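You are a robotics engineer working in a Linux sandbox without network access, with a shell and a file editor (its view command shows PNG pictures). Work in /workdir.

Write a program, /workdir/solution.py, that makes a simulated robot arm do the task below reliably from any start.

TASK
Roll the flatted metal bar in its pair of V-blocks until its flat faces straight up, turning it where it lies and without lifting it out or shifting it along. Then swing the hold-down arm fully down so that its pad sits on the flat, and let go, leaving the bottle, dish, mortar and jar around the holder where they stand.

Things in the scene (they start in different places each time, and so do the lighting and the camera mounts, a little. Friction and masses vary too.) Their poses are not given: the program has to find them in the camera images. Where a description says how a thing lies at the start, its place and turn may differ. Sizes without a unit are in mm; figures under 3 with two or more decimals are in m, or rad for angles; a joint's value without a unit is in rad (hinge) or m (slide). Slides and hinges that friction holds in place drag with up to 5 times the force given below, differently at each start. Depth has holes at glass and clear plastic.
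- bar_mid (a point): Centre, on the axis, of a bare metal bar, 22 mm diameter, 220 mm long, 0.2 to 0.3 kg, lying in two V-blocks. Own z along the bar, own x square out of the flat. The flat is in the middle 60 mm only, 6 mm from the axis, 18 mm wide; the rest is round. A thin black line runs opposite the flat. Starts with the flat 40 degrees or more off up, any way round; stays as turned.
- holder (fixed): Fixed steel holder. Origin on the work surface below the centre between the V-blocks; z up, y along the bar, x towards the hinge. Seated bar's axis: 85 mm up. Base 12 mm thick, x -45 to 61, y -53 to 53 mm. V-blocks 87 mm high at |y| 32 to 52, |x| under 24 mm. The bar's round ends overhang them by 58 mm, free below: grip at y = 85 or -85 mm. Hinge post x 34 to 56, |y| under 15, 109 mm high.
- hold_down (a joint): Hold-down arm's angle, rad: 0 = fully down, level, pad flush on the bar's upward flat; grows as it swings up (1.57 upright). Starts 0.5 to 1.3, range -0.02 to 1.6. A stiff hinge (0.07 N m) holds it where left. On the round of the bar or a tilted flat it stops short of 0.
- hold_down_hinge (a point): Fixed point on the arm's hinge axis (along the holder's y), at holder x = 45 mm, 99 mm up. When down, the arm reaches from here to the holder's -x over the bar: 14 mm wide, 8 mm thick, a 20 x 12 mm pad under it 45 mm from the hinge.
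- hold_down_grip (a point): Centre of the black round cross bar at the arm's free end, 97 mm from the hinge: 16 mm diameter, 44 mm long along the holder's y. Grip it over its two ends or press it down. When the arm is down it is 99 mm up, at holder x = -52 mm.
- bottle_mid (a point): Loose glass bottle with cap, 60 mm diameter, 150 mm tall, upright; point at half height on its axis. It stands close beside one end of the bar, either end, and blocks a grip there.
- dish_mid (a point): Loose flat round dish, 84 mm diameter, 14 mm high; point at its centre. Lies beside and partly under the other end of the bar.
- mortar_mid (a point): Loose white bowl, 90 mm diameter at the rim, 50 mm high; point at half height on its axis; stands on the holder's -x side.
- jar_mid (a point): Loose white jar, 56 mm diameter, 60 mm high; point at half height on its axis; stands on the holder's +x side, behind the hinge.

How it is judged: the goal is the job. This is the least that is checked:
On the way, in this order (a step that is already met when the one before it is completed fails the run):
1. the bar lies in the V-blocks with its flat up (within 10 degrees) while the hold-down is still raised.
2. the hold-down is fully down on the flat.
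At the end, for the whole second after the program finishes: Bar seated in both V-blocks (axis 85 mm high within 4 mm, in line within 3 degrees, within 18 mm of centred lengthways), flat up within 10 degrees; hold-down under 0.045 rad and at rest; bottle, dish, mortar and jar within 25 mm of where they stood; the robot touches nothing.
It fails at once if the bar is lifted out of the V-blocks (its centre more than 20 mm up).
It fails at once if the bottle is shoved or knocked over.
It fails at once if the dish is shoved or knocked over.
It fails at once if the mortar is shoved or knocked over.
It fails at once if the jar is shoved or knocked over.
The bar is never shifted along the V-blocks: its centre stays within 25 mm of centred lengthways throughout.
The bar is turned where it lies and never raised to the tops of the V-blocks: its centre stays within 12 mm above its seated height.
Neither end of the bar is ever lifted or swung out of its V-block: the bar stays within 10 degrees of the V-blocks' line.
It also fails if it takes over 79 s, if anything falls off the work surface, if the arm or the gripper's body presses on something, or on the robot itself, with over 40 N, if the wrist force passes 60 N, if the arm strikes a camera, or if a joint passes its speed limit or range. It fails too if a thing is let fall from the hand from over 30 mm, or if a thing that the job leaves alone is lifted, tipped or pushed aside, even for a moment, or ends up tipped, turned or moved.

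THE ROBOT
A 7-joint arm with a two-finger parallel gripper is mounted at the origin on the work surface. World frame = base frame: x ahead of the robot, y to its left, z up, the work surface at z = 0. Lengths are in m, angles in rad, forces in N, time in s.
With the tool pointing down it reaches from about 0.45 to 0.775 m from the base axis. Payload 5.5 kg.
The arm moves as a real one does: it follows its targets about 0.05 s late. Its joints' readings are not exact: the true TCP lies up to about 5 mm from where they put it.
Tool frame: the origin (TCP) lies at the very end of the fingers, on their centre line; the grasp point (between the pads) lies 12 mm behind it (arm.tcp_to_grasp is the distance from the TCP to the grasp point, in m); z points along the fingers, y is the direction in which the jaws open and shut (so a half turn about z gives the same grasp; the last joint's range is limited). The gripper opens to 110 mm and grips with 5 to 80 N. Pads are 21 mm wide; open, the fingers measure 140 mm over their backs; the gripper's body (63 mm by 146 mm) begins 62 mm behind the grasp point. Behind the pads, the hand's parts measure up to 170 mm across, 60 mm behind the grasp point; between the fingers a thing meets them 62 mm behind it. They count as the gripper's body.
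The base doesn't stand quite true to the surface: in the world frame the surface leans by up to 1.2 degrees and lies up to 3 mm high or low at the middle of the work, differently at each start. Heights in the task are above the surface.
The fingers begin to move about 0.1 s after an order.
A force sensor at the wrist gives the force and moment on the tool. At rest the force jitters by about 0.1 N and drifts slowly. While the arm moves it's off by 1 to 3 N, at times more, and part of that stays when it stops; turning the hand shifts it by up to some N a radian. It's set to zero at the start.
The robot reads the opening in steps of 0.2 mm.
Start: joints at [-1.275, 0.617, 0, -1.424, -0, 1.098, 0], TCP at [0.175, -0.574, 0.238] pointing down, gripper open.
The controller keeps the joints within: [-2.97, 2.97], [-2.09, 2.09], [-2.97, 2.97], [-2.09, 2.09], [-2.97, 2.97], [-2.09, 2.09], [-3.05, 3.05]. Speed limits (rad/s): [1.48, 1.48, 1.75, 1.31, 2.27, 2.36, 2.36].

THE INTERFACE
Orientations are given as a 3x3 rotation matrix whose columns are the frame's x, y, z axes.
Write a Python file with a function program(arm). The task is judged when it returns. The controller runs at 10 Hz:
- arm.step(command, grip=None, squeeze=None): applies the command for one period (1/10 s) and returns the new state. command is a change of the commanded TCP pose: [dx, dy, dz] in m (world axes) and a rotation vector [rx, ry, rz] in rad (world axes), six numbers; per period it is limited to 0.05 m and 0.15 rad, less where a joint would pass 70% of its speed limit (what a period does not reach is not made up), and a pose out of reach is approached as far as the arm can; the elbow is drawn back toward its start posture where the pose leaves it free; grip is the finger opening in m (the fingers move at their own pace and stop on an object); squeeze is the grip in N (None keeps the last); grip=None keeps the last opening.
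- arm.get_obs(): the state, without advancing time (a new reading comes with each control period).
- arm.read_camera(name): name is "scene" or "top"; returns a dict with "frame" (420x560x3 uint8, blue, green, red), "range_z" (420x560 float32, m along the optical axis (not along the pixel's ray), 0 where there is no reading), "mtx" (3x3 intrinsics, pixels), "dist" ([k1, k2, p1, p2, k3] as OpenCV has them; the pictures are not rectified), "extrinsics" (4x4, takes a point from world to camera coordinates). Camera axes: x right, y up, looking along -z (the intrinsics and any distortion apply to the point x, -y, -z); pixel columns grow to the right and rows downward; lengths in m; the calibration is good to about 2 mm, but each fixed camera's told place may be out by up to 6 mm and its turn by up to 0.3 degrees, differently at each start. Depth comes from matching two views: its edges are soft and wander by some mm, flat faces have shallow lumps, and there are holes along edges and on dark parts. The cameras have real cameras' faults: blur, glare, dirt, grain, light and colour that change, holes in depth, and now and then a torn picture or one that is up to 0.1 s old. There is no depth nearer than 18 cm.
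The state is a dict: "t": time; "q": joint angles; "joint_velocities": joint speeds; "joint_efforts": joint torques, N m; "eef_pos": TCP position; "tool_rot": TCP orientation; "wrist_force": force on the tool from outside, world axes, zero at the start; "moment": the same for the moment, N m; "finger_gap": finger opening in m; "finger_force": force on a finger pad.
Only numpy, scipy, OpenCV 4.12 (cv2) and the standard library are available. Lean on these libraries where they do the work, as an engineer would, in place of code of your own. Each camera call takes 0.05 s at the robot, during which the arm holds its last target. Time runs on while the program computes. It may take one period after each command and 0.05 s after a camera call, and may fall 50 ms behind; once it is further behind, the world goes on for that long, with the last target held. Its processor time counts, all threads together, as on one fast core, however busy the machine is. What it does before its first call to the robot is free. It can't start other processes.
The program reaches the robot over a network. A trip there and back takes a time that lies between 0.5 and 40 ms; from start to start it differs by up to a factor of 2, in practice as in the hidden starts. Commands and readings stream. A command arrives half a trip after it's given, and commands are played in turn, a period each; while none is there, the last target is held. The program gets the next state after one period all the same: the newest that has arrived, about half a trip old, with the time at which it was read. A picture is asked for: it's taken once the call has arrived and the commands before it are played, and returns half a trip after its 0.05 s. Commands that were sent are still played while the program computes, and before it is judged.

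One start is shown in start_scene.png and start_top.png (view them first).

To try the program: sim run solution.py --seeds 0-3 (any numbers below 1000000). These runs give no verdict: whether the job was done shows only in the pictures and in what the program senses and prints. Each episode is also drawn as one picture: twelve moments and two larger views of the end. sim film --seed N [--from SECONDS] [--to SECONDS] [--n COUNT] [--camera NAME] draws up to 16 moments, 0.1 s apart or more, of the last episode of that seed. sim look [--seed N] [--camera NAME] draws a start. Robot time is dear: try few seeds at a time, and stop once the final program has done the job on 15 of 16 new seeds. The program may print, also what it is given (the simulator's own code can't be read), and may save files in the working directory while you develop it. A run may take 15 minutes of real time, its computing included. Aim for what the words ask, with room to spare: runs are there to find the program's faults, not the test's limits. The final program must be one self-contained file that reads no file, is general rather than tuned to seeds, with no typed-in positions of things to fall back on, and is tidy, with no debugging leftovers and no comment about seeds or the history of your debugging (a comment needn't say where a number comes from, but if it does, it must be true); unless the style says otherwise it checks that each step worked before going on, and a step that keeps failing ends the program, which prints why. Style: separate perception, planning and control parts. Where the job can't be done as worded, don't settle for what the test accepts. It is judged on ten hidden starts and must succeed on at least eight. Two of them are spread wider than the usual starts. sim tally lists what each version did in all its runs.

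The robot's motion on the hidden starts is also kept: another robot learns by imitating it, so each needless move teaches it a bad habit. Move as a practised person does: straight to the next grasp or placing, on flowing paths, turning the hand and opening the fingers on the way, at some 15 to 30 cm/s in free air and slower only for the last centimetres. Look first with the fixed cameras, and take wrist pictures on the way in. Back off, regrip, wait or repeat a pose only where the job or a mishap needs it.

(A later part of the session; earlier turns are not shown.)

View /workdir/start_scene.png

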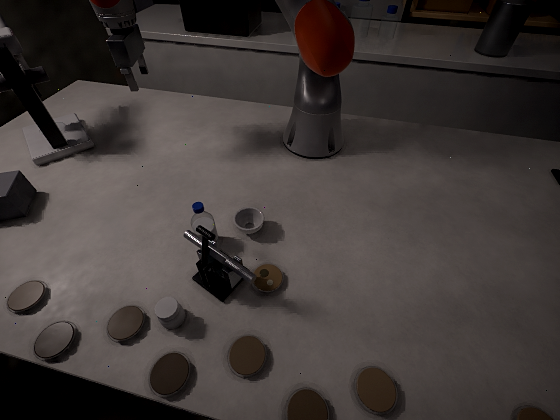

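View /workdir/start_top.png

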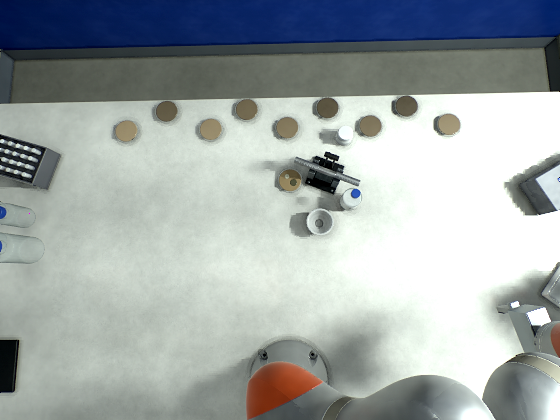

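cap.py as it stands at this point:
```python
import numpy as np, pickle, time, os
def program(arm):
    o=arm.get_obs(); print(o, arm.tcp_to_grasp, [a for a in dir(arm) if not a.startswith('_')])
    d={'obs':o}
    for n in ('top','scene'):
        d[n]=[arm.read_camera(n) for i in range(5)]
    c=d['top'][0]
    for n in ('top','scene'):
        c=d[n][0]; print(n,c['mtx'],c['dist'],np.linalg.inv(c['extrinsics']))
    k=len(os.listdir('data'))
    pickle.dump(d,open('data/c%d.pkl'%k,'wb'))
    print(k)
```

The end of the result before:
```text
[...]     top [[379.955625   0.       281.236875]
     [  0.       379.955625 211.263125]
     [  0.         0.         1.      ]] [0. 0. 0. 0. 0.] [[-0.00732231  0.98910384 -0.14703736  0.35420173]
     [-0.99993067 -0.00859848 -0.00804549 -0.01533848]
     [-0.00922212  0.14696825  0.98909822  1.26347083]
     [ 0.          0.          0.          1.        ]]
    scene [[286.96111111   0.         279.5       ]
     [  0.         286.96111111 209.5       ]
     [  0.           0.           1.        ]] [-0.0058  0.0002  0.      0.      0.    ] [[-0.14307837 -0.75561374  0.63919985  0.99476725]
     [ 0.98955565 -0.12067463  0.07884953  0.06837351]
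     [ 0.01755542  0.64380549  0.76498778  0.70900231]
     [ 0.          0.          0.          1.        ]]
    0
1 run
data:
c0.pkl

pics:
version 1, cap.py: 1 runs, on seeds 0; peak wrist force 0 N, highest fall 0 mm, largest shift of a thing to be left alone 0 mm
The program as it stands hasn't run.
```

```bash
cd /workdir; cat > v.py <<'E'
import pickle,numpy as np,cv2,sys
d=pickle.load(open(sys.argv[1],'rb'))
P=np.array([float(x) for x in sys.argv[2:5]])
rows=[]
for n in ('top','scene'):
    c=d[n][0];E=c['extrinsics'];p=E[:3,:3]@P+E[:3,3];p*=[1,-1,-1];u=c['mtx']@p;u=(u[:2]/u[2]).astype(int)
    s=np.s_[u[1]-50:u[1]+50,u[0]-55:u[0]+55]
    f=np.mean([k['frame'] for k in d[n]],0)
    z=c['range_z'];v,uu=np.mgrid[:420,:560];K=c['mtx']
    X=np.stack([(uu-K[0,2])/K[0,0]*z,-(v-K[1,2])/K[1,1]*z,-z],-1);W=(X-E[:3,3])@E[:3,:3]
    h=cv2.applyColorMap(np.clip((W[...,2]+.01)/.2*255,0,255).astype(np.uint8),cv2.COLORMAP_TURBO);h[z==0]=0
    g=lambda a:(255*(a/255.)**(.6 if n=='scene' else 1)).astype(np.uint8)
    rows.append(np.hstack([cv2.resize(a[s],None,fx=6,fy=6,interpolation=i) for a,i in ((g(c['frame']),cv2.INTER_CUBIC),(g(f),cv2.INTER_CUBIC),(h,0))]))
cv2.imwrite('v.png',np.vstack(rows))
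E
python3 v.py data/c0.pkl .62 -.13 .06; sim look --seed 1; sim look --seed 2 --camera top; ls pics
```

View /workdir/v.png

```text
picture: /workdir/pics/look_1.png
picture: /workdir/pics/look_2.png
look_1.png
look_2.png
```

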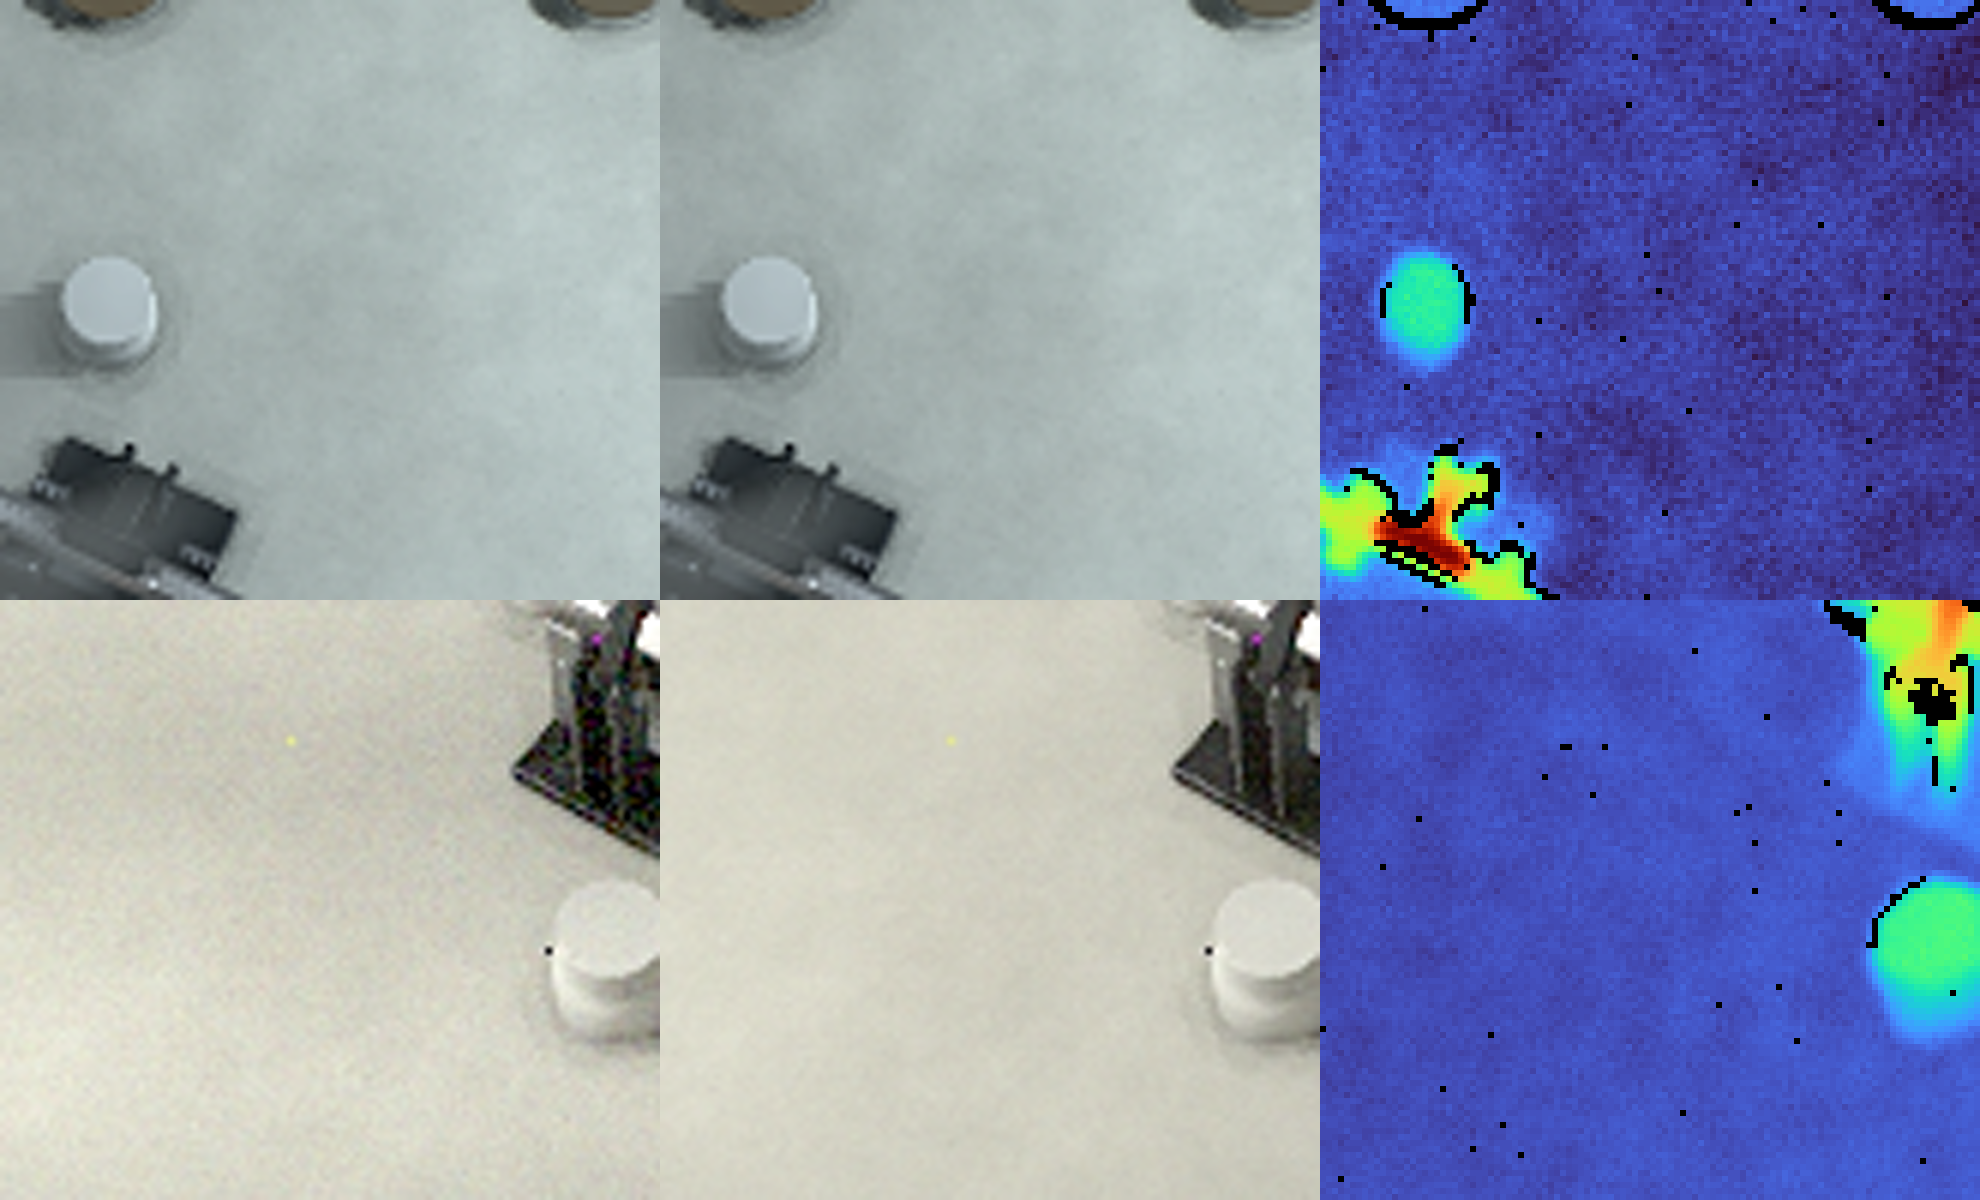

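```bash
cd /workdir; sed -i 's/o=arm.get_obs(); print.*/o=arm.get_obs()/; /c=d\[n\]\[0\]; print/s/print.*/print(n,np.linalg.inv(c["extrinsics"])[:3,3].round(3),c["mtx"][0,0])/' cap.py; sim run cap.py --seeds 1-9 | grep -v peaks; ls data; python3 v.py data/c0.pkl .54 -.0 .06
```

View /workdir/v.png

View /workdir/pics/look_1.png

```text
seed 1: ran (1.82 s)
  printed:
    top [0.358 0.011 1.285] 379.955625
    scene [1.008 0.056 0.659] 286.9611111111111
    2
seed 2: ran (1.82 s)
  printed:
    top [0.343 0.008 1.286] 379.955625
    scene [1.011 0.073 0.694] 286.9611111111111
    1
seed 3: ran (1.82 s)
  printed:
    top [0.335 0.002 1.283] 379.955625
    scene [0.999 0.063 0.701] 286.9611111111111
    3
seed 4: ran (1.82 s)
  printed:
    top [3.52e-01 1.00e-03 1.29e+00] 379.955625
    scene [1.019 0.095 0.689] 286.9611111111111
    4
seed 5: ran (1.82 s)
  printed:
    top [ 3.470e-01 -1.000e-03  1.272e+00] 379.955625
    scene [1.001 0.052 0.691] 286.9611111111111
    7
seed 6: ran (1.82 s)
  printed:
    top [ 0.392 -0.009  1.28 ] 379.955625
    scene [1.006 0.068 0.694] 286.9611111111111
    5
seed 7: ran (1.82 s)
  printed:
    top [ 0.321 -0.021  1.265] 379.955625
    scene [0.982 0.048 0.673] 286.9611111111111
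    6
seed 8: ran (1.82 s)
  printed:
    top [0.377 0.02  1.279] 379.955625
    scene [1.032 0.077 0.662] 286.9611111111111
    8
seed 9: ran (1.82 s)
  printed:
    top [0.364 0.018 1.288] 379.955625
    scene [1.011 0.088 0.671] 286.9611111111111
    9
9 run
c0.pkl
c1.pkl
c2.pkl
c3.pkl
c4.pkl
c5.pkl
c6.pkl
c7.pkl
c8.pkl
c9.pkl
```

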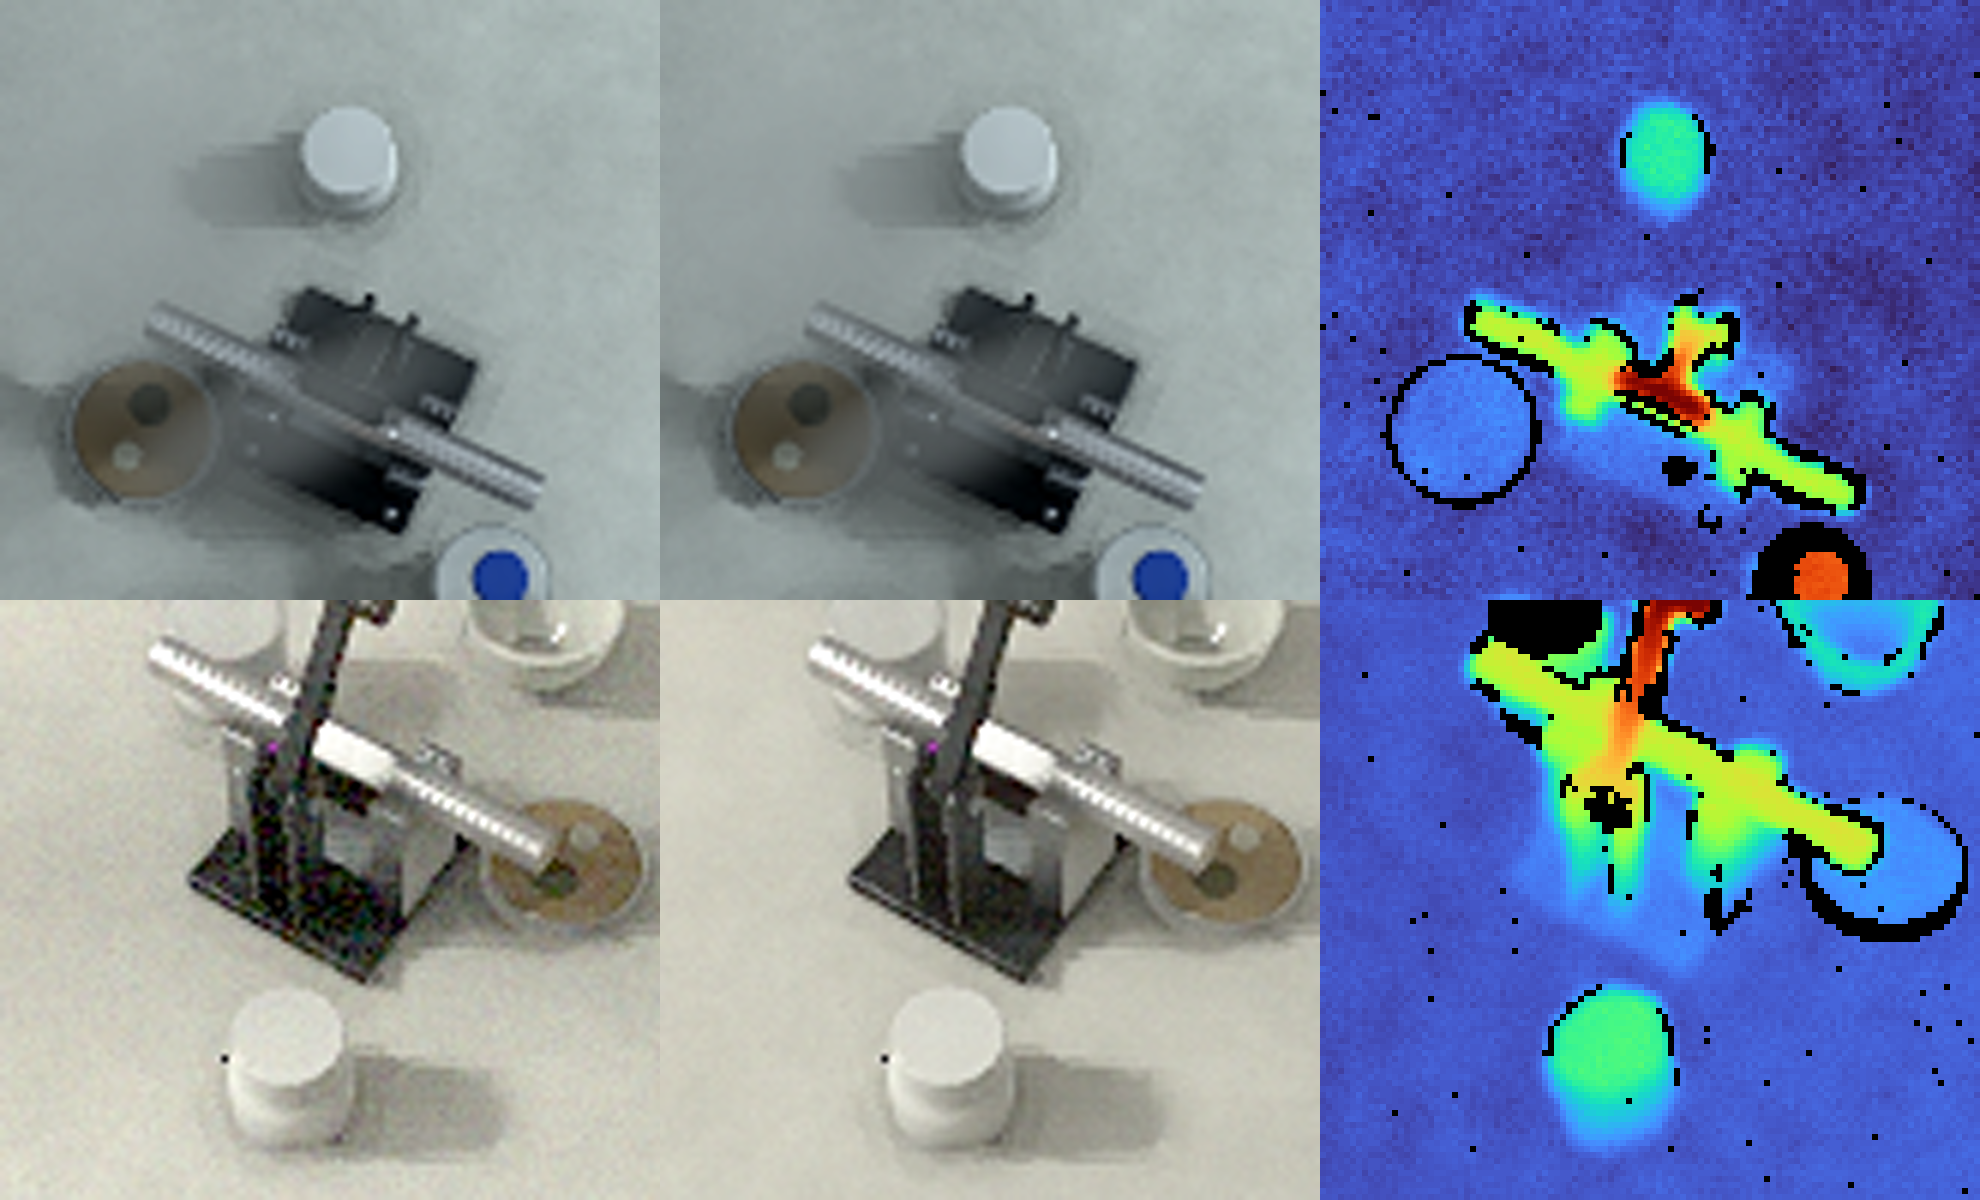

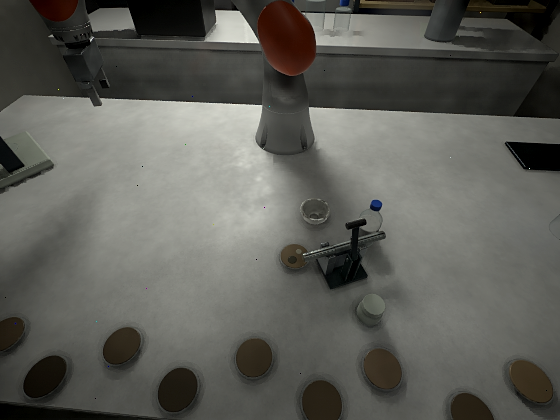

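```bash
cd /workdir; cat > p0.py <<'E'
import pickle,numpy as np,cv2,sys
from scipy import ndimage as ni
def cloud(c,z=None):
    E=c['extrinsics'];K=c['mtx'];z=c['range_z'] if z is None else z
    v,u=np.mgrid[:420,:560];xy=cv2.undistortPoints(np.stack([u,v],-1).reshape(-1,1,2).astype(float),K,np.array(c['dist'],float)).reshape(420,560,2)
    X=np.stack([xy[...,0]*z,-xy[...,1]*z,-z],-1);return (X-E[:3,3])@E[:3,:3]
def proj(c,P):
    E=c['extrinsics'];p=(P.reshape(-1,3)@E[:3,:3].T+E[:3,3])*[1,-1,-1]
    return cv2.projectPoints(p,np.zeros(3),np.zeros(3),c['mtx'],np.array(c['dist'],float))[0].reshape(P.shape[:-1]+(2,))
def fuse(cs):
    c=dict(cs[0]);Z=np.array([k['range_z'] for k in cs]);n=(Z>0).sum(0);c['range_z']=np.where(n>len(cs)/2,Z.sum(0)/np.maximum(n,1),0);c['frame']=np.mean([k['frame'] for k in cs],0).astype(np.float32);return c
def find(c):
    W=cloud(c)[c['range_z']>0];W=W[(W[:,0]>.3)&(W[:,0]<.8)&(abs(W[:,1])<.35)]
    T=W[abs(W[:,2])<.02]
    for s in (.01,.005,.004):
        A=np.c_[T[:,:2],np.ones(len(T))];pl=np.linalg.lstsq(A,T[:,2],rcond=None)[0];T=T[abs(A@pl-T[:,2])<s]
    h=W[:,2]-W[:,:2]@pl[:2]-pl[2];B=W[(h>.075)&(h<.102)]
    best=(0,);rng=np.random.default_rng(0)
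    for i in range(300):
        a,b=B[rng.choice(len(B),2,replace=False),:2];d=(b-a)/np.linalg.norm(b-a);m=abs((B[:,:2]-a)@[d[1],-d[0]])<.011
        if m.sum()>best[0]:best=(m.sum(),m)
    Q=B[best[1],:2]
    for i in range(3):
        m=Q.mean(0);d=np.linalg.svd(Q-m,full_matrices=False)[2][0];t=(B[:,:2]-m)@d;Q=B[(abs((B[:,:2]-m)@[d[1],-d[0]])<.014)&(abs(t)>.055)&(abs(t)<.14),:2]
    t=(Q-m)@d;m=m+d*(t.min()+t.max())/2
    if d[1]<0:d=-d
    return np.r_[m,m@pl[:2]+pl[2]+.085],np.r_[d,d@pl[:2]],pl
if __name__=='__main__':
  rows=[]
  for k in range(10):
    d=pickle.load(open(f'data/c{k}.pkl','rb'));row=[]
    for n in ('top','scene'):
        c=fuse(d[n]);m,a,pl=find(c);C=np.linalg.inv(c['extrinsics'])[:3,3]
        print(k,n,m.round(4),np.degrees(np.arctan2(a[0],a[1])).round(1),pl.round(4))
        w=np.cross(a,C-m);w/=np.linalg.norm(w)
        s,t=np.mgrid[-.028:.028:.0003,-.125:.125:.0003]
        uv=proj(c,m+s[...,None]*w+t[...,None]*a).astype(np.float32)
        im=cv2.remap(c['frame'],uv[...,0],uv[...,1],cv2.INTER_CUBIC);im=np.clip(im/np.percentile(im,99),0,1)**.8*255
        row.append(im)
    rows.append(np.hstack(row))
  cv2.imwrite('v.png',np.vstack(rows))
E
python3 p0.py
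```

View /workdir/v.png

```text
0 top [ 0.4825 -0.0018  0.0897] 27.1 [-0.0017  0.0127  0.0055]
0 scene [ 0.4773 -0.0113  0.0956] 25.2 [-0.0045  0.0151  0.0129]
1 top [0.575  0.0325 0.0856] 21.1 [ 0.0073  0.0144 -0.0041]
1 scene [0.5694 0.0297 0.081 ] 21.7 [ 0.0031  0.019  -0.0064]
2 top [0.5754 0.1951 0.0865] -23.0 [-0.017   0.0042  0.0104]
2 scene [0.5834 0.1909 0.079 ] -23.4 [-0.0158  0.0022  0.0028]
3 top [0.5462 0.0294 0.0915] -3.9 [ 0.0194  0.0025 -0.0042]
3 scene [0.5492 0.0374 0.0808] -4.7 [ 0.0204  0.0041 -0.0155]
4 top [ 0.5859 -0.0593  0.0888] 22.3 [-0.0145 -0.0044  0.012 ]
4 scene [ 0.5913 -0.0658  0.0934] 21.7 [-0.0148 -0.0026  0.017 ]
5 top [0.5338 0.0448 0.0864] 6.7 [-0.0135 -0.0001  0.0086]
5 scene [0.5394 0.0451 0.0852] 6.5 [-0.0132  0.0036  0.0071]
6 top [0.4437 0.0271 0.0817] 15.2 [ 0.0103  0.0167 -0.0083]
6 scene [0.4463 0.0245 0.0901] 14.0 [0.0056 0.0173 0.0022]
7 top [0.5811 0.0655 0.0846] 10.7 [ 0.0006  0.0174 -0.0019]
7 scene [0.5841 0.0625 0.0827] 11.3 [-0.0036  0.0152 -0.0011]
8 top [0.4462 0.0836 0.0811] -15.8 [-0.0079 -0.0026 -0.0001]
8 scene [0.4555 0.0852 0.0825] -14.9 [-0.0043 -0.0057 -0.0001]
9 top [0.5896 0.0164 0.0812] -13.5 [-0.0135 -0.0085  0.0043]
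9 scene [0.5812 0.0196 0.0793] -13.4 [-0.0125 -0.0031  0.0016]
[ WARN:0@1.967] global loadsave.cpp:1063 imwrite_ Unsupported depth image for selected encoder is fallbacked to CV_8U.
```

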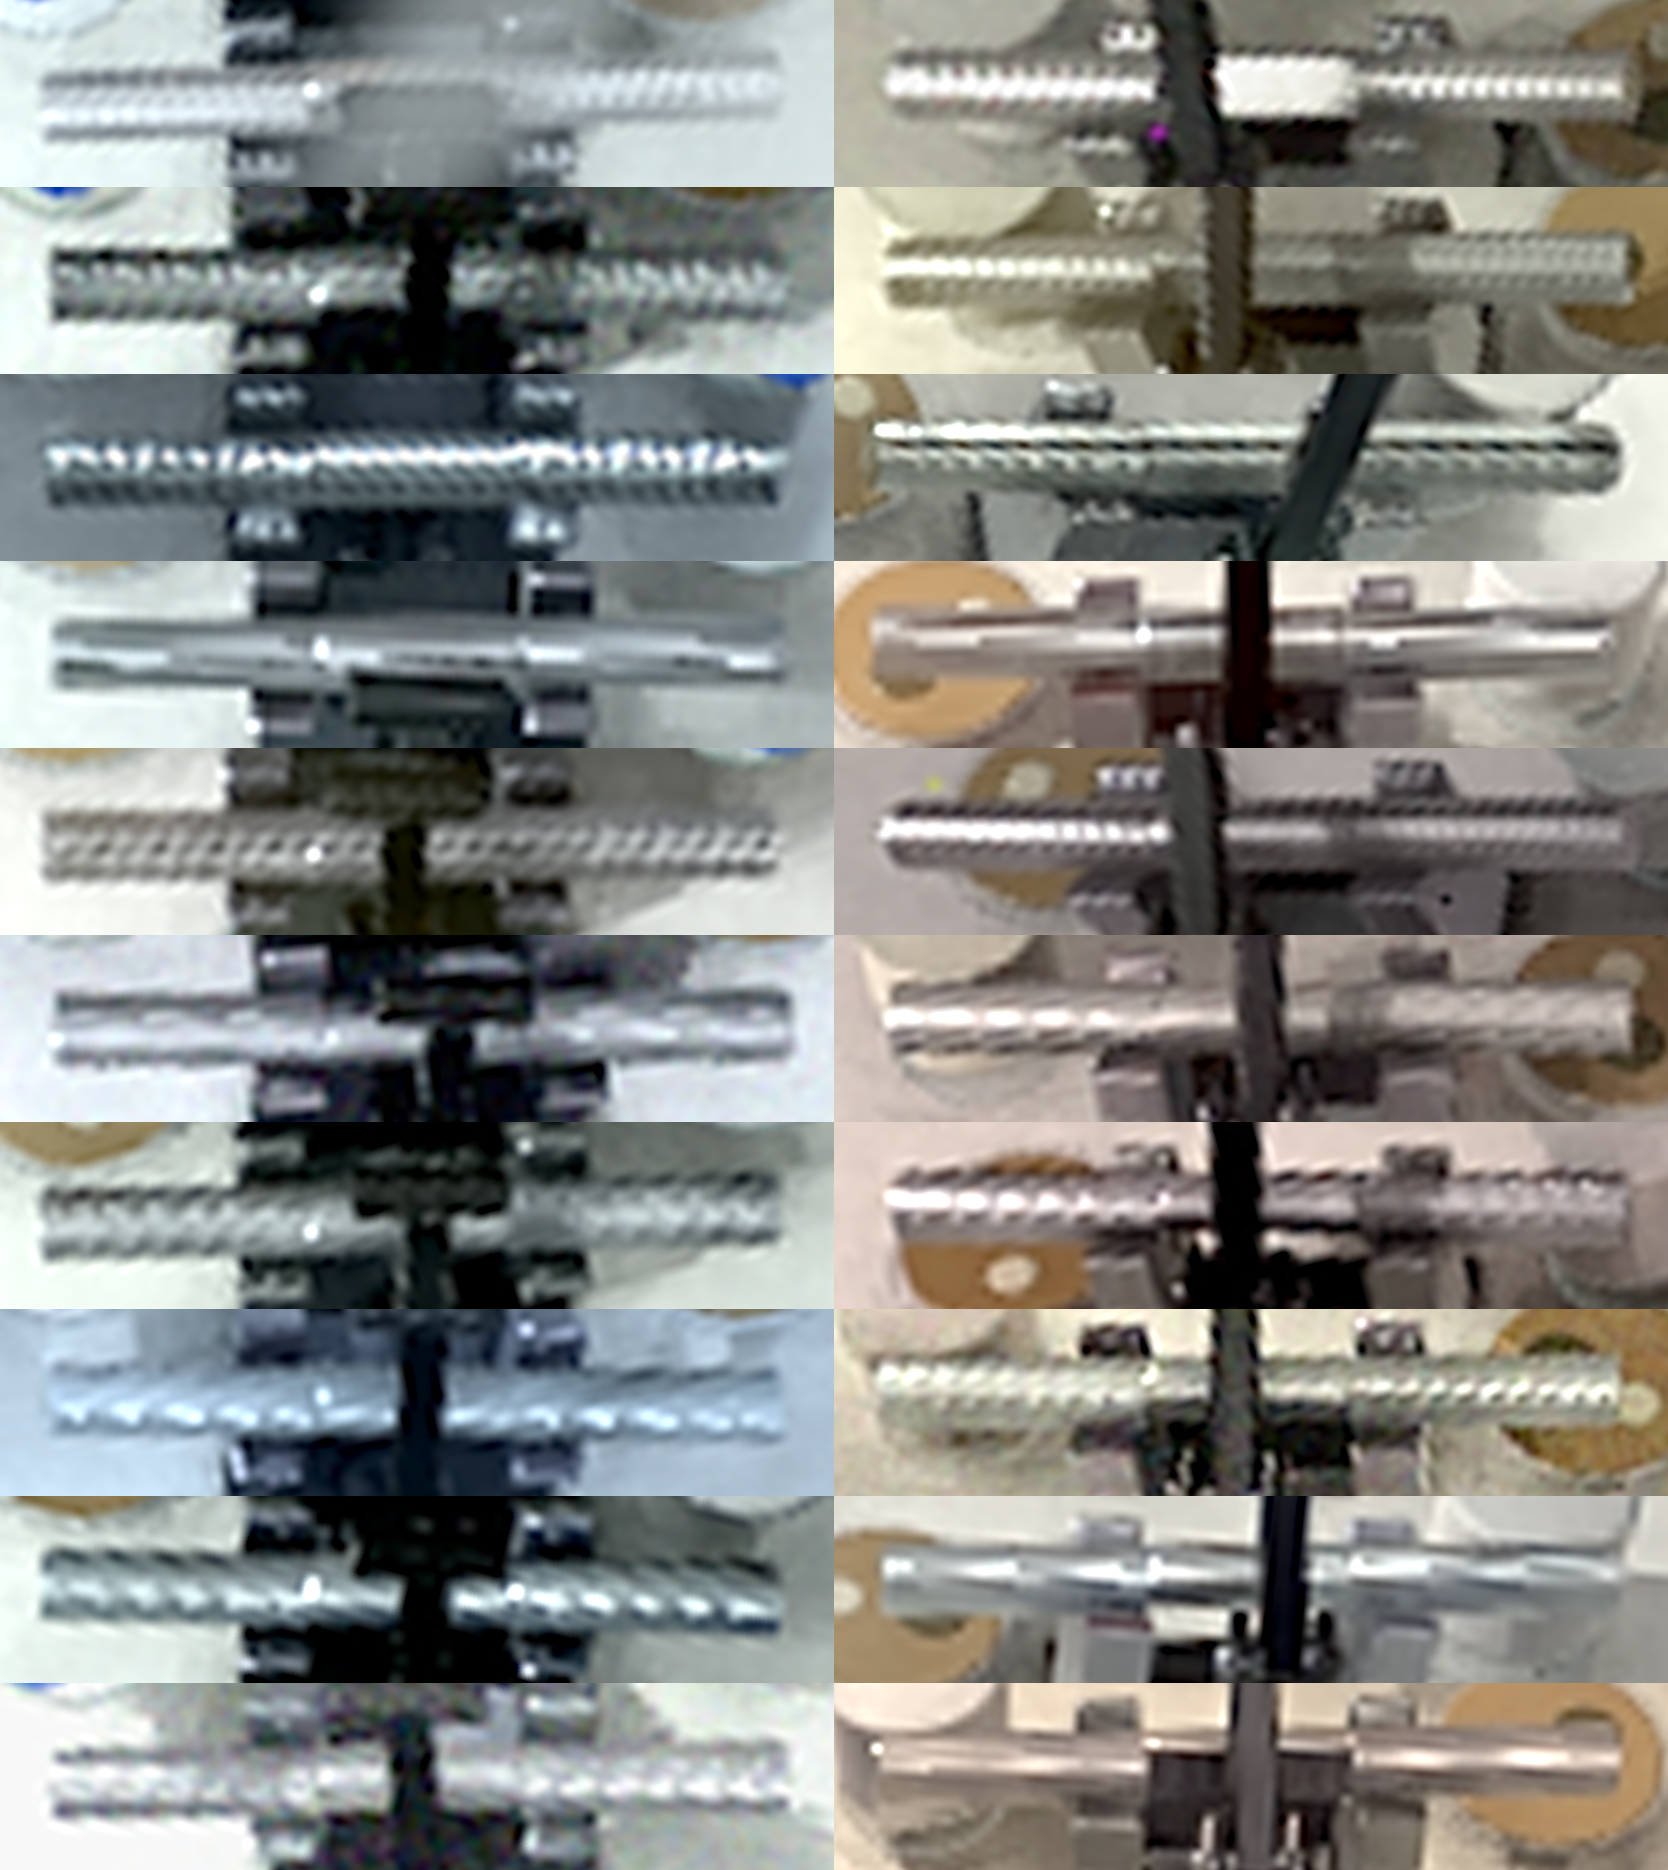

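```bash
cd /workdir; cat > p1.py <<'E'
from p0 import *
rows=[]
for k in range(10):
    d=pickle.load(open(f'data/c{k}.pkl','rb'));row=[]
    for n in ('top','scene'):
        c=fuse(d[n]);m,a,pl=find(c);C=np.linalg.inv(c['extrinsics'])[:3,3]
        w=np.cross(a,C-m);w/=np.linalg.norm(w);v=np.cross(w,a)
        s,t=np.mgrid[-.028:.028:.0003,-.125:.125:.0003]
        uv=proj(c,m+s[...,None]*w+t[...,None]*a).astype(np.float32)
        W=cloud(c);H=((W-m)@v).astype(np.float32);H[c['range_z']==0]=np.nan
        h=cv2.remap(H,uv[...,0],uv[...,1],0)
        im=cv2.applyColorMap(np.clip((np.nan_to_num(h)+.01)/.028*255,0,255).astype(np.uint8),cv2.COLORMAP_TURBO);im[np.isnan(h)]=0
        row.append(im)
        Z=np.array([q['range_z'] for q in d[n]]);u0=proj(c,m+[-.0,.2,-.085]).astype(int);Z=Z[:,u0[1]-20:u0[1]+20,u0[0]-20:u0[0]+20].copy();Z[Z==0]=np.nan
        R=Z-np.nanmean(Z,0);R0=np.nan_to_num(R);Ht=(W[...,2]-W[...,:2]@pl[:2]-pl[2])[u0[1]-20:u0[1]+20,u0[0]-20:u0[0]+20];Ht=np.where(abs(Ht)<.01,Ht,0)
        print(k,n,'temporal',np.nanstd(R).round(4),'smoothed',ni.uniform_filter(R0,(1,5,5)).std().round(4),'static',ni.uniform_filter(Ht,5).std().round(4),'rgb noise',np.std([q['frame'][u0[1]-20:u0[1]+20,u0[0]-20:u0[0]+20] for q in d[n]],0).mean().round(1),[q['frame'].mean().round(1) for q in d[n]])
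    rows.append(np.hstack(row))
cv2.imwrite('v.png',np.vstack(rows))
E
python3 p1.py 2>&1 | sed 's/np.float64//g'
```

View /workdir/v.png

```text
/workdir/p1.py:15: RuntimeWarning: Mean of empty slice
  R=Z-np.nanmean(Z,0);R0=np.nan_to_num(R);Ht=(W[...,2]-W[...,:2]@pl[:2]-pl[2])[u0[1]-20:u0[1]+20,u0[0]-20:u0[0]+20];Ht=np.where(abs(Ht)<.01,Ht,0)
0 top temporal 0.0026 smoothed 0.0011 static 0.0013 rgb noise 0.2 [(134.8), (134.8), (134.8), (134.8), (134.8)]
0 scene temporal 0.0016 smoothed 0.0007 static 0.001 rgb noise 10.9 [(120.0), (116.7), (120.6), (119.0), (118.7)]
1 top temporal 0.0026 smoothed 0.0011 static 0.0011 rgb noise 4.6 [(97.6), (97.2), (98.3), (97.4), (98.4)]
1 scene temporal 0.0014 smoothed 0.0007 static 0.0007 rgb noise 2.3 [(101.0), (100.7), (101.2), (100.4), (101.2)]
2 top temporal 0.0025 smoothed 0.0011 static 0.0016 rgb noise 0.4 [(137.5), (137.5), (137.5), (137.5), (137.5)]
2 scene temporal 0.0013 smoothed 0.0006 static 0.0006 rgb noise 2.9 [(91.9), (92.4), (91.6), (91.8), (92.2)]
3 top temporal 0.0027 smoothed 0.0012 static 0.0014 rgb noise 1.4 [(131.8), (132.0), (131.8), (131.9), (131.8)]
3 scene temporal 0.0014 smoothed 0.0007 static 0.0009 rgb noise 2.5 [(112.4), (112.3), (112.2), (111.9), (112.7)]
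4 top temporal 0.0027 smoothed 0.0012 static 0.0016 rgb noise 4.1 [(110.1), (109.3), (111.4), (109.6), (111.5)]
4 scene temporal 0.0015 smoothed 0.0007 static 0.0009 rgb noise 4.7 [(96.9), (95.1), (95.8), (96.1), (96.4)]
5 top temporal 0.0025 smoothed 0.0011 static 0.0015 rgb noise 5.7 [(108.3), (109.0), (107.2), (108.6), (107.2)]
5 scene temporal 0.0015 smoothed 0.0007 static 0.0008 rgb noise 2.2 [(118.8), (118.9), (118.9), (118.9), (118.8)]
6 top temporal 0.0025 smoothed 0.001 static 0.0009 rgb noise 0.8 [(124.7), (124.6), (124.5), (124.7), (124.3)]
6 scene temporal 0.0016 smoothed 0.0008 static 0.0008 rgb noise 0.6 [(57.4), (57.5), (57.5), (57.6), (57.3)]
7 top temporal 0.0025 smoothed 0.0011 static 0.0016 rgb noise 0.2 [(154.3), (154.3), (154.3), (154.3), (154.3)]
7 scene temporal 0.0014 smoothed 0.0006 static 0.0007 rgb noise 4.8 [(93.0), (92.8), (92.8), (92.9), (92.6)]
8 top temporal 0.0024 smoothed 0.0009 static 0.0013 rgb noise 5.7 [(78.7), (77.4), (77.8), (78.6), (76.4)]
8 scene temporal 0.0016 smoothed 0.0009 static 0.0009 rgb noise 0.2 [(141.0), (141.0), (141.0), (141.0), (141.0)]
9 top temporal 0.0026 smoothed 0.0011 static 0.0012 rgb noise 3.5 [(192.5), (192.6), (192.5), (192.6), (192.5)]
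9 scene temporal 0.0014 smoothed 0.0006 static 0.0008 rgb noise 1.0 [(116.5), (116.5), (116.5), (116.5), (116.5)]
```

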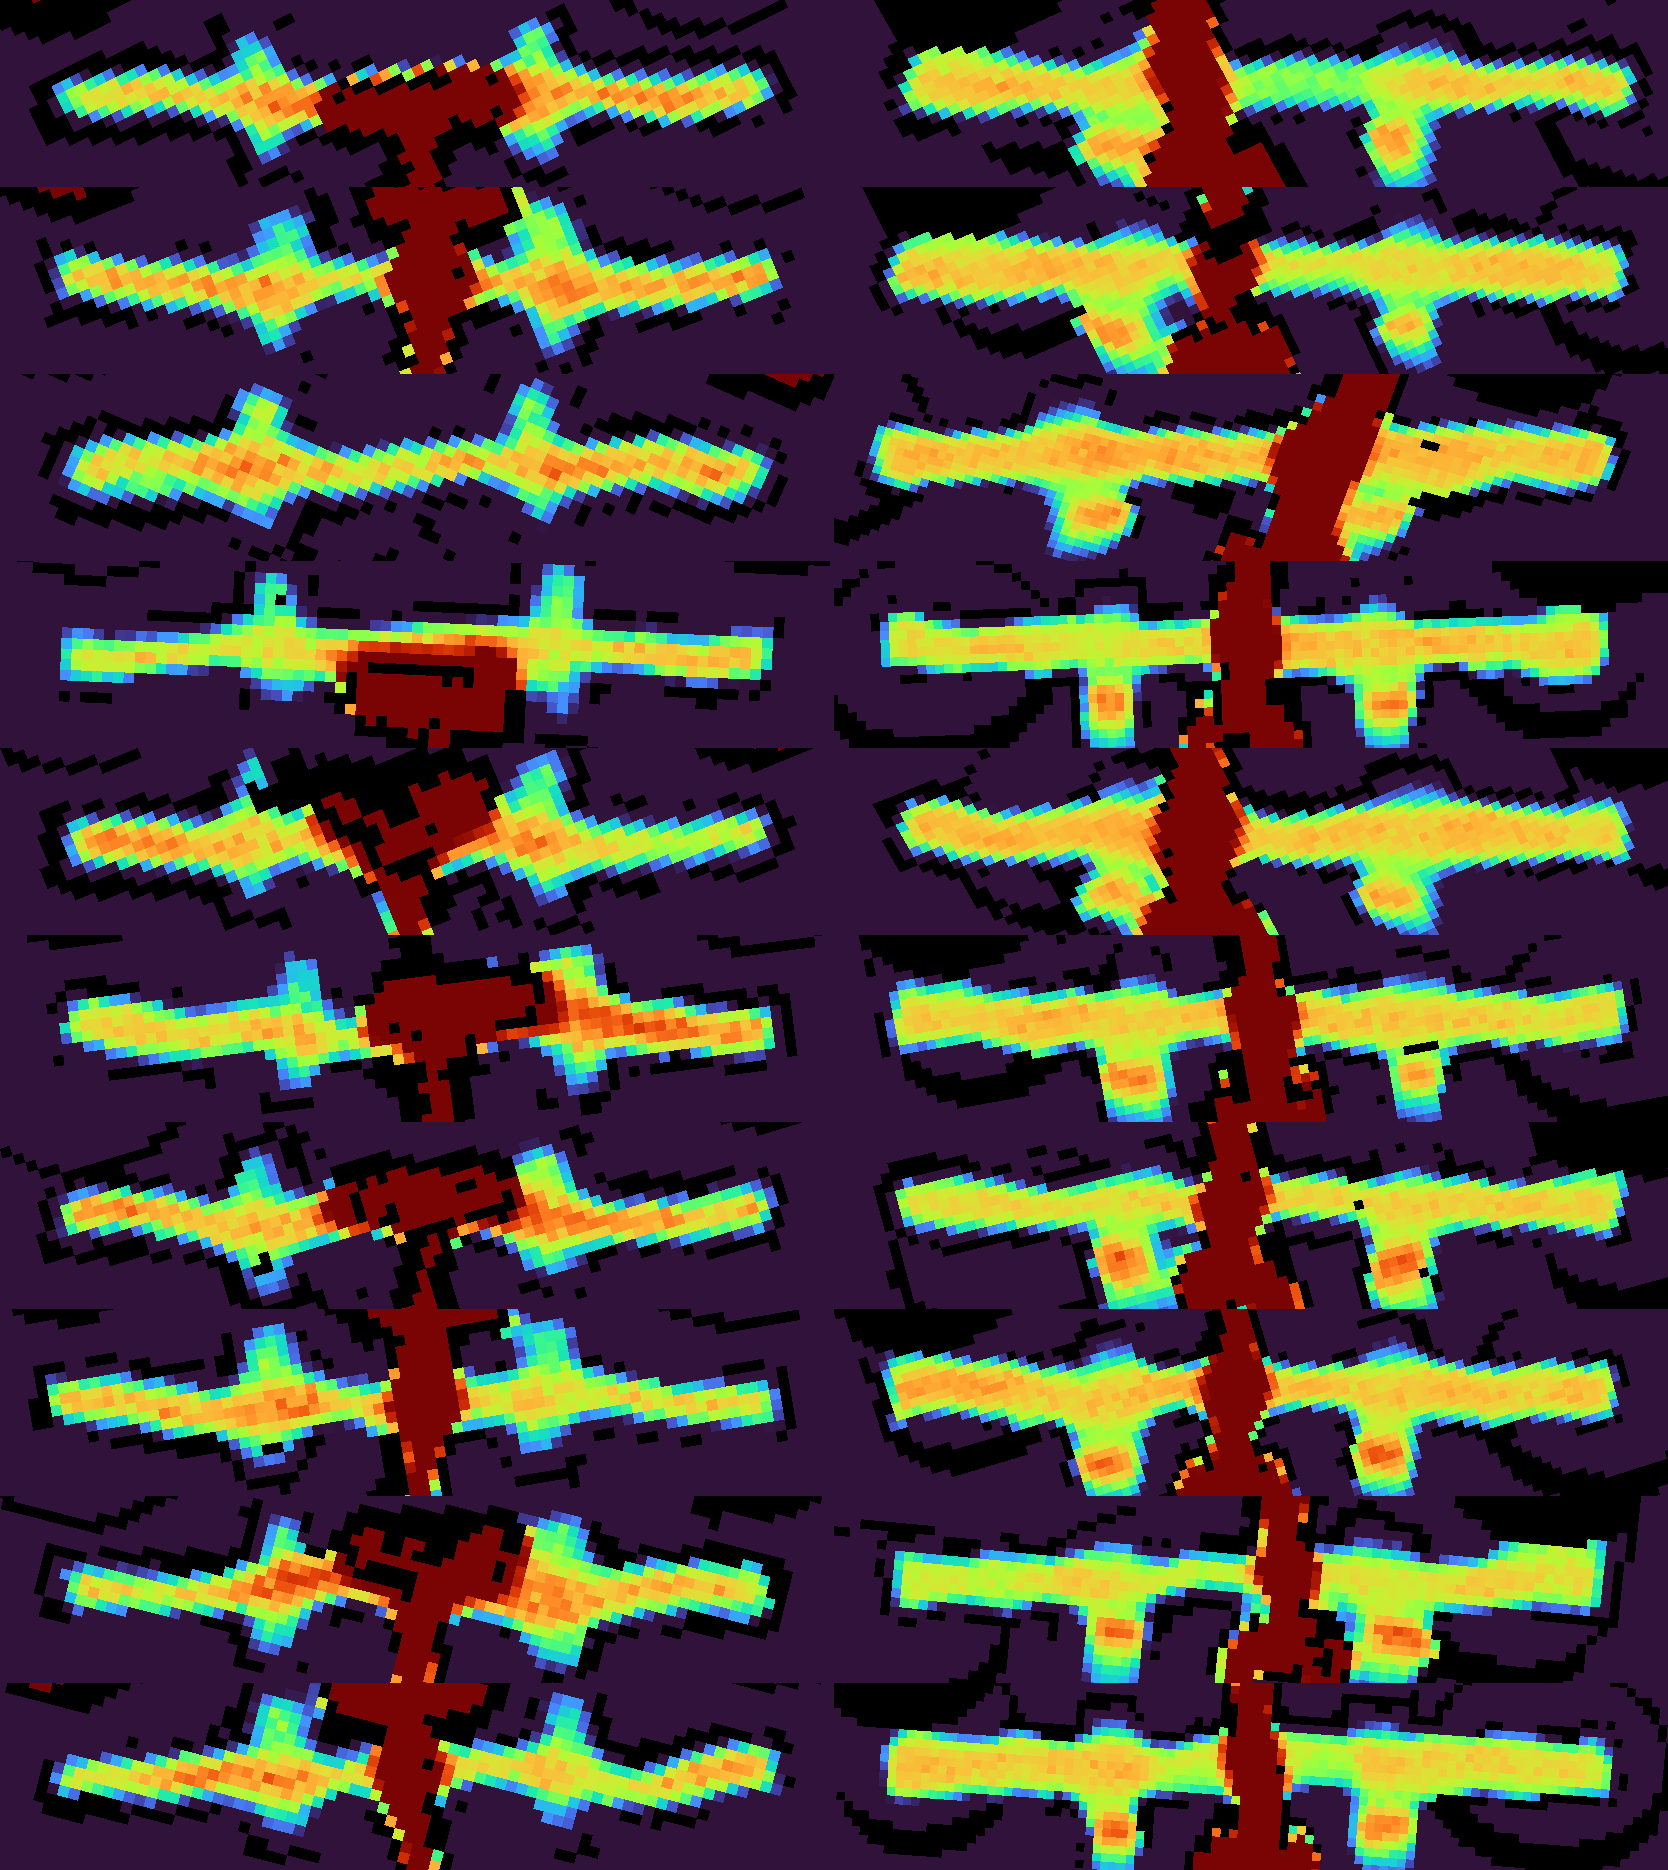

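```bash
cd /workdir; cat > k0.py <<'E'
import numpy as np,pickle
from scipy.spatial.transform import Rotation as Rot
from p0 import *
AX=np.array([[0,0,1],[0,1,0],[0,0,1],[0,-1,0],[0,0,1],[0,1,0],[0,0,1.]]);D=[.36,0,.42,0,.4,0,.284]
LIM=np.array([2.97,2.09,2.97,2.09,2.97,2.09,3.05])
def fk(q):
    R=np.eye(3);p=np.zeros(3);P=[];A=[]
    for i in range(7):
        P.append(p);A.append(R@AX[i]);c,s=np.cos(q[i]),np.sin(q[i])*AX[i].sum()
        R=R@(np.array([[c,-s,0],[s,c,0],[0,0,1]]) if i%2==0 else np.array([[c,0,s],[0,1,0],[-s,0,c]]));p=p+R[:,2]*D[i]
    P=np.array(P);A=np.array(A);return p,R,np.vstack([np.cross(A,p-P).T,A.T])
o=pickle.load(open('data/c0.pkl','rb'))['obs'];q0=o['q'];p,R,J=fk(q0);print(p-o['eef_pos'],R.T@o['tool_rot'])
def ik(q,p,R):
    for i in range(30):
        a,B,J=fk(q);e=np.r_[p-a,Rot.from_matrix(R@B.T).as_rotvec()];Ji=J.T@np.linalg.inv(J@J.T+1e-4*np.eye(6))
        q=q+np.clip(Ji@e+.3*(np.eye(7)-Ji@J)@(q0-q)*(i<25),-.3,.3)
    return q,np.linalg.norm(e)
for k in range(10):
    d=pickle.load(open(f'data/c{k}.pkl','rb'));c=fuse(d['top']);m,a,pl=find(c);x=np.cross(a,[0,0,1]);H=np.c_[x,a,[0,0,1]]
    W=(cloud(c)[c['range_z']>0]-m)@H+[0,0,.085];W=W[(abs(W[:,:2])<.25).all(1)]
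    cap=np.median(W[(W[:,2]>.135)&(W[:,2]<.165)&(abs(W[:,1])>.05)],0);jar=np.median(W[(W[:,2]>.05)&(W[:,2]<.07)&(W[:,0]>.075)],0);mo=W[(W[:,2]>.03)&(W[:,2]<.06)&(W[:,0]<-.06)&(np.hypot(*(W[:,:2]-cap[:2]).T)>.04)].mean(0)
    print(k,m.round(2),np.degrees(np.arctan2(a[0],a[1])).round(),'cap',cap.round(3),'jar',jar.round(3),'mortar',mo.round(3));e=-np.sign(cap[1])
    for flip in (1,-1):
      out=[]
      for psi in (0,20,35,50):
        r=[]
        for sg in (-1,1):
            q=q0.copy();q[0]=0;q[6]=-flip*1.57;last=None
            for phi in range(0,85,5):
                z=Rot.from_rotvec([0,np.radians(sg*phi),0]).apply([0,-e*np.sin(np.radians(psi)),-np.cos(np.radians(psi))]);y=Rot.from_rotvec([0,np.radians(sg*phi),0]).apply([flip,0,0])
                Rt=H@np.c_[np.cross(y,z),y,z];q,er=ik(q,m+a*e*.085+Rt[:,2]*.0125,Rt)
                if er>1e-3 or (abs(q)>LIM-.04).any() or abs(q[3])<.3:
                    if last is not None:break
                else:last=sg*phi
            r.append(last)
        out.append(r)
      print('   ',flip,out)
E
python3 k0.py
```

```text
[ 2.50782198e-07 -7.88884943e-07 -4.99999315e-04] [[ 1.00000000e+00  9.81478994e-16  4.48097432e-16]
 [-9.81484995e-16  1.00000000e+00  7.08308157e-16]
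 [-5.99457902e-16 -7.91806489e-16  1.00000000e+00]]
0 [ 0.48 -0.    0.09] 27.0 cap [-0.046 -0.111  0.148] jar [0.125 0.059 0.058] mortar [-0.168  0.007  0.038]
    1 [[-25, None], [-80, None], [-80, None], [-80, None]]
    -1 [[-25, 65], [-80, 55], [-80, 45], [-80, 40]]
1 [0.58 0.03 0.09] 21.0 cap [-0.049 -0.105  0.148] jar [ 0.155 -0.008  0.058] mortar [-0.157  0.04   0.037]
    1 [[-80, None], [-80, None], [-80, None], [-80, None]]
    -1 [[-80, 50], [-80, 35], [-80, 30], [-80, 20]]
2 [0.58 0.2  0.09] -23.0 cap [-0.054  0.1    0.149] jar [0.142 0.    0.058] mortar [-0.162 -0.004  0.038]
    1 [[-50, 40], [-80, 40], [-80, 35], [-80, 35]]
    -1 [[-50, None], [-80, None], [-80, None], [-80, None]]
3 [0.55 0.03 0.09] -4.0 cap [-0.057  0.103  0.148] jar [0.136 0.    0.06 ] mortar [-0.148 -0.019  0.035]
    1 [[-25, 50], [-40, 50], [-80, 50], [-80, 55]]
    -1 [[None, None], [-40, None], [-80, None], [-80, None]]
4 [ 0.59 -0.06  0.09] 22.0 cap [-0.054  0.098  0.147] jar [ 0.131 -0.004  0.059] mortar [-0.15   0.011  0.039]
    1 [[-30, None], [-30, None], [-40, None], [None, None]]
    -1 [[-30, 50], [-30, 55], [-45, 60], [-70, 80]]
5 [0.53 0.04 0.09] 7.0 cap [-0.054 -0.102  0.151] jar [ 0.134 -0.041  0.056] mortar [-0.168 -0.027  0.039]
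    1 [[-30, None], [-80, None], [-80, None], [-80, None]]
    -1 [[-30, 55], [-80, 45], [-80, 45], [-80, 40]]
6 [0.44 0.03 0.08] 15.0 cap [-0.057  0.101  0.15 ] jar [ 0.135 -0.002  0.06 ] mortar [-0.168  0.008  0.037]
    1 [[None, None], [None, None], [None, None], [-10, 80]]
    -1 [[None, 70], [None, 80], [0, 80], [-10, 80]]
7 [0.58 0.07 0.08] 11.0 cap [-0.055 -0.106  0.149] jar [ 0.148 -0.036  0.058] mortar [-0.161  0.041  0.038]
    1 [[-80, None], [-80, None], [-80, None], [-80, None]]
    -1 [[-80, 45], [-80, 35], [-80, 30], [-80, 25]]
8 [0.45 0.08 0.08] -16.0 cap [-0.051  0.102  0.151] jar [ 0.117 -0.015  0.059] mortar [-0.173 -0.009  0.039]
    1 [[-5, 65], [-20, 65], [-40, 65], [-80, 65]]
    -1 [[None, None], [None, None], [-40, None], [-80, None]]
9 [0.59 0.02 0.08] -13.0 cap [-0.052 -0.102  0.149] jar [0.148 0.03  0.059] mortar [-0.155  0.046  0.038]
    1 [[-35, 50], [-35, 50], [-80, 55], [-70, 65]]
    -1 [[-35, None], [None, None], [-50, None], [None, None]]
```

```bash
cd /workdir; cat > ex1.py <<'E'
import numpy as np,pickle,cv2,os,time
from scipy.spatial.transform import Rotation as Rot
E
sed -n '/^def cloud/,/^if __name__/p' p0.py | head -n -1 >> ex1.py; cat >> ex1.py <<'E'
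def program(arm):
    o=arm.get_obs();L=[];S={'log':L,'pics':[]};st={'p':o['eef_pos'].copy(),'R':o['tool_rot'].copy()}
    for n in ('top','scene'):S[n]=[arm.read_camera(n) for i in range(4)]
    F=[find(fuse(S[n])) for n in ('top','scene')]
    m=(F[0][0]+F[1][0])/2;a=F[0][1]+F[1][1];a/=np.linalg.norm(a);m[2]=.085+.4*(m[2]-.085)
    x=np.cross(a,[0,0,1]);x/=np.linalg.norm(x);H=np.c_[x,a,np.cross(x,a)]
    c=fuse(S['top']);W=(cloud(c)[c['range_z']>0]-m)@H+[0,0,.085];W=W[(abs(W[:,:2])<.25).all(1)]
    e=-np.sign(np.median(W[(W[:,2]>.135)&(W[:,2]<.165)&(abs(W[:,1])>.05)],0)[1]);S.update(m=m,H=H,e=e)
    psi=np.radians(20);flip=1
    def pose(phi,back=0):
        r=Rot.from_rotvec([0,np.radians(phi),0]);z=r.apply([0,-e*np.sin(psi),-np.cos(psi)]);y=r.apply([flip,0,0]);R=H@np.c_[np.cross(y,z),y,z]
        return m+a*e*.087+R[:,2]*(.0125-back),R
    def step(p,R,tag,g=None,sq=None):
        o=arm.step(np.r_[p-st['p'],Rot.from_matrix(R@st['R'].T).as_rotvec()],g,sq);st['p']=p;st['R']=R;L.append(dict(o,tag=tag,cp=p,cR=R,g=g));return o
    def sm(n):t=np.arange(1,n+1)/n;return t*t*(3-2*t)
    def line(p,R,n,tag,g=None):
        p0,R0=st['p'],st['R'];rv=Rot.from_matrix(R@R0.T).as_rotvec()
        for s in sm(n):step(p0+s*(p-p0),Rot.from_rotvec(rv*s).as_matrix()@R0,tag,g)
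    def hold(n,tag,g=None,sq=None):
        for i in range(n):o=step(st['p'],st['R'],tag,g,sq)
        return o
    def pic(roll,phi,tag):S['pics'].append(dict(roll=roll,phi=phi,tag=tag,obs=arm.get_obs(),top=arm.read_camera('top'),scene=arm.read_camera('scene')))
    p,R=pose(0,.2);line(p,R,50,'go',.05)
    line(*pose(40,.05),25,'hover');hold(3,'hover');pic(0,40,'hover')
    line(*pose(40),8,'down');hold(4,'down');pic(0,40,'down')
    roll=0
    for k in range(5):
        for g in np.arange(.04 if k==0 else .032,.019,-.002):hold(1,'close',g,15)
        hold(4,'sq',.0,25)
        for phi in range(40,-30,-10):
            for s in sm(4):o=step(*pose(phi-10*s),'roll')
            if np.linalg.norm(o['wrist_force'])>25:print('force');break
            o=hold(1,'roll');roll-=10;pic(roll,phi-10,'roll')
        phi-=10
        hold(4,'open',.036);pic(roll,phi,'open')
        if o['t']>68 or k==4:break
        for s in sm(20):step(*pose(phi+(40-phi)*s),'back')
        hold(2,'back')
    pickle.dump(S,open('data/e%.3f_%.3f.pkl'%(m[0],m[1]),'wb'))
E
sim run ex1.py --seeds 3-3; ls data pics
```

```text
seed 3: stopped at 48.09 s: the program stopped with an error, or used up its computing time (48.09 s, 0.1 s of it while the program computed)
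  peaks (forces smoothed over 0.04 s; joint_speed as a share of its limit): {'wrist_N': 11.83, 'joint_speed': 0.63}
  printed:
    Traceback (most recent call last):
      File "/workdir/ex1.py", line 66, in program
        pickle.dump(S,open('data/e%.3f_%.3f.pkl'%(m[0],m[1]),'wb'))
        ~~~~~~~~~~~^^^^^^^^^^^^^^^^^^^^^^^^^^^^^^^^^^^^^^^^^^^^^^^^
    OSError: [Errno 27] File too large
seed 3 drawn, picture: /workdir/pics/film_11_3.png
1 run
data:
c0.pkl
c1.pkl
c2.pkl
c3.pkl
c4.pkl
c5.pkl
c6.pkl
c7.pkl
c8.pkl
c9.pkl
e0.548_0.032.pkl

pics:
film_11_3.png
look_1.png
look_2.png
```

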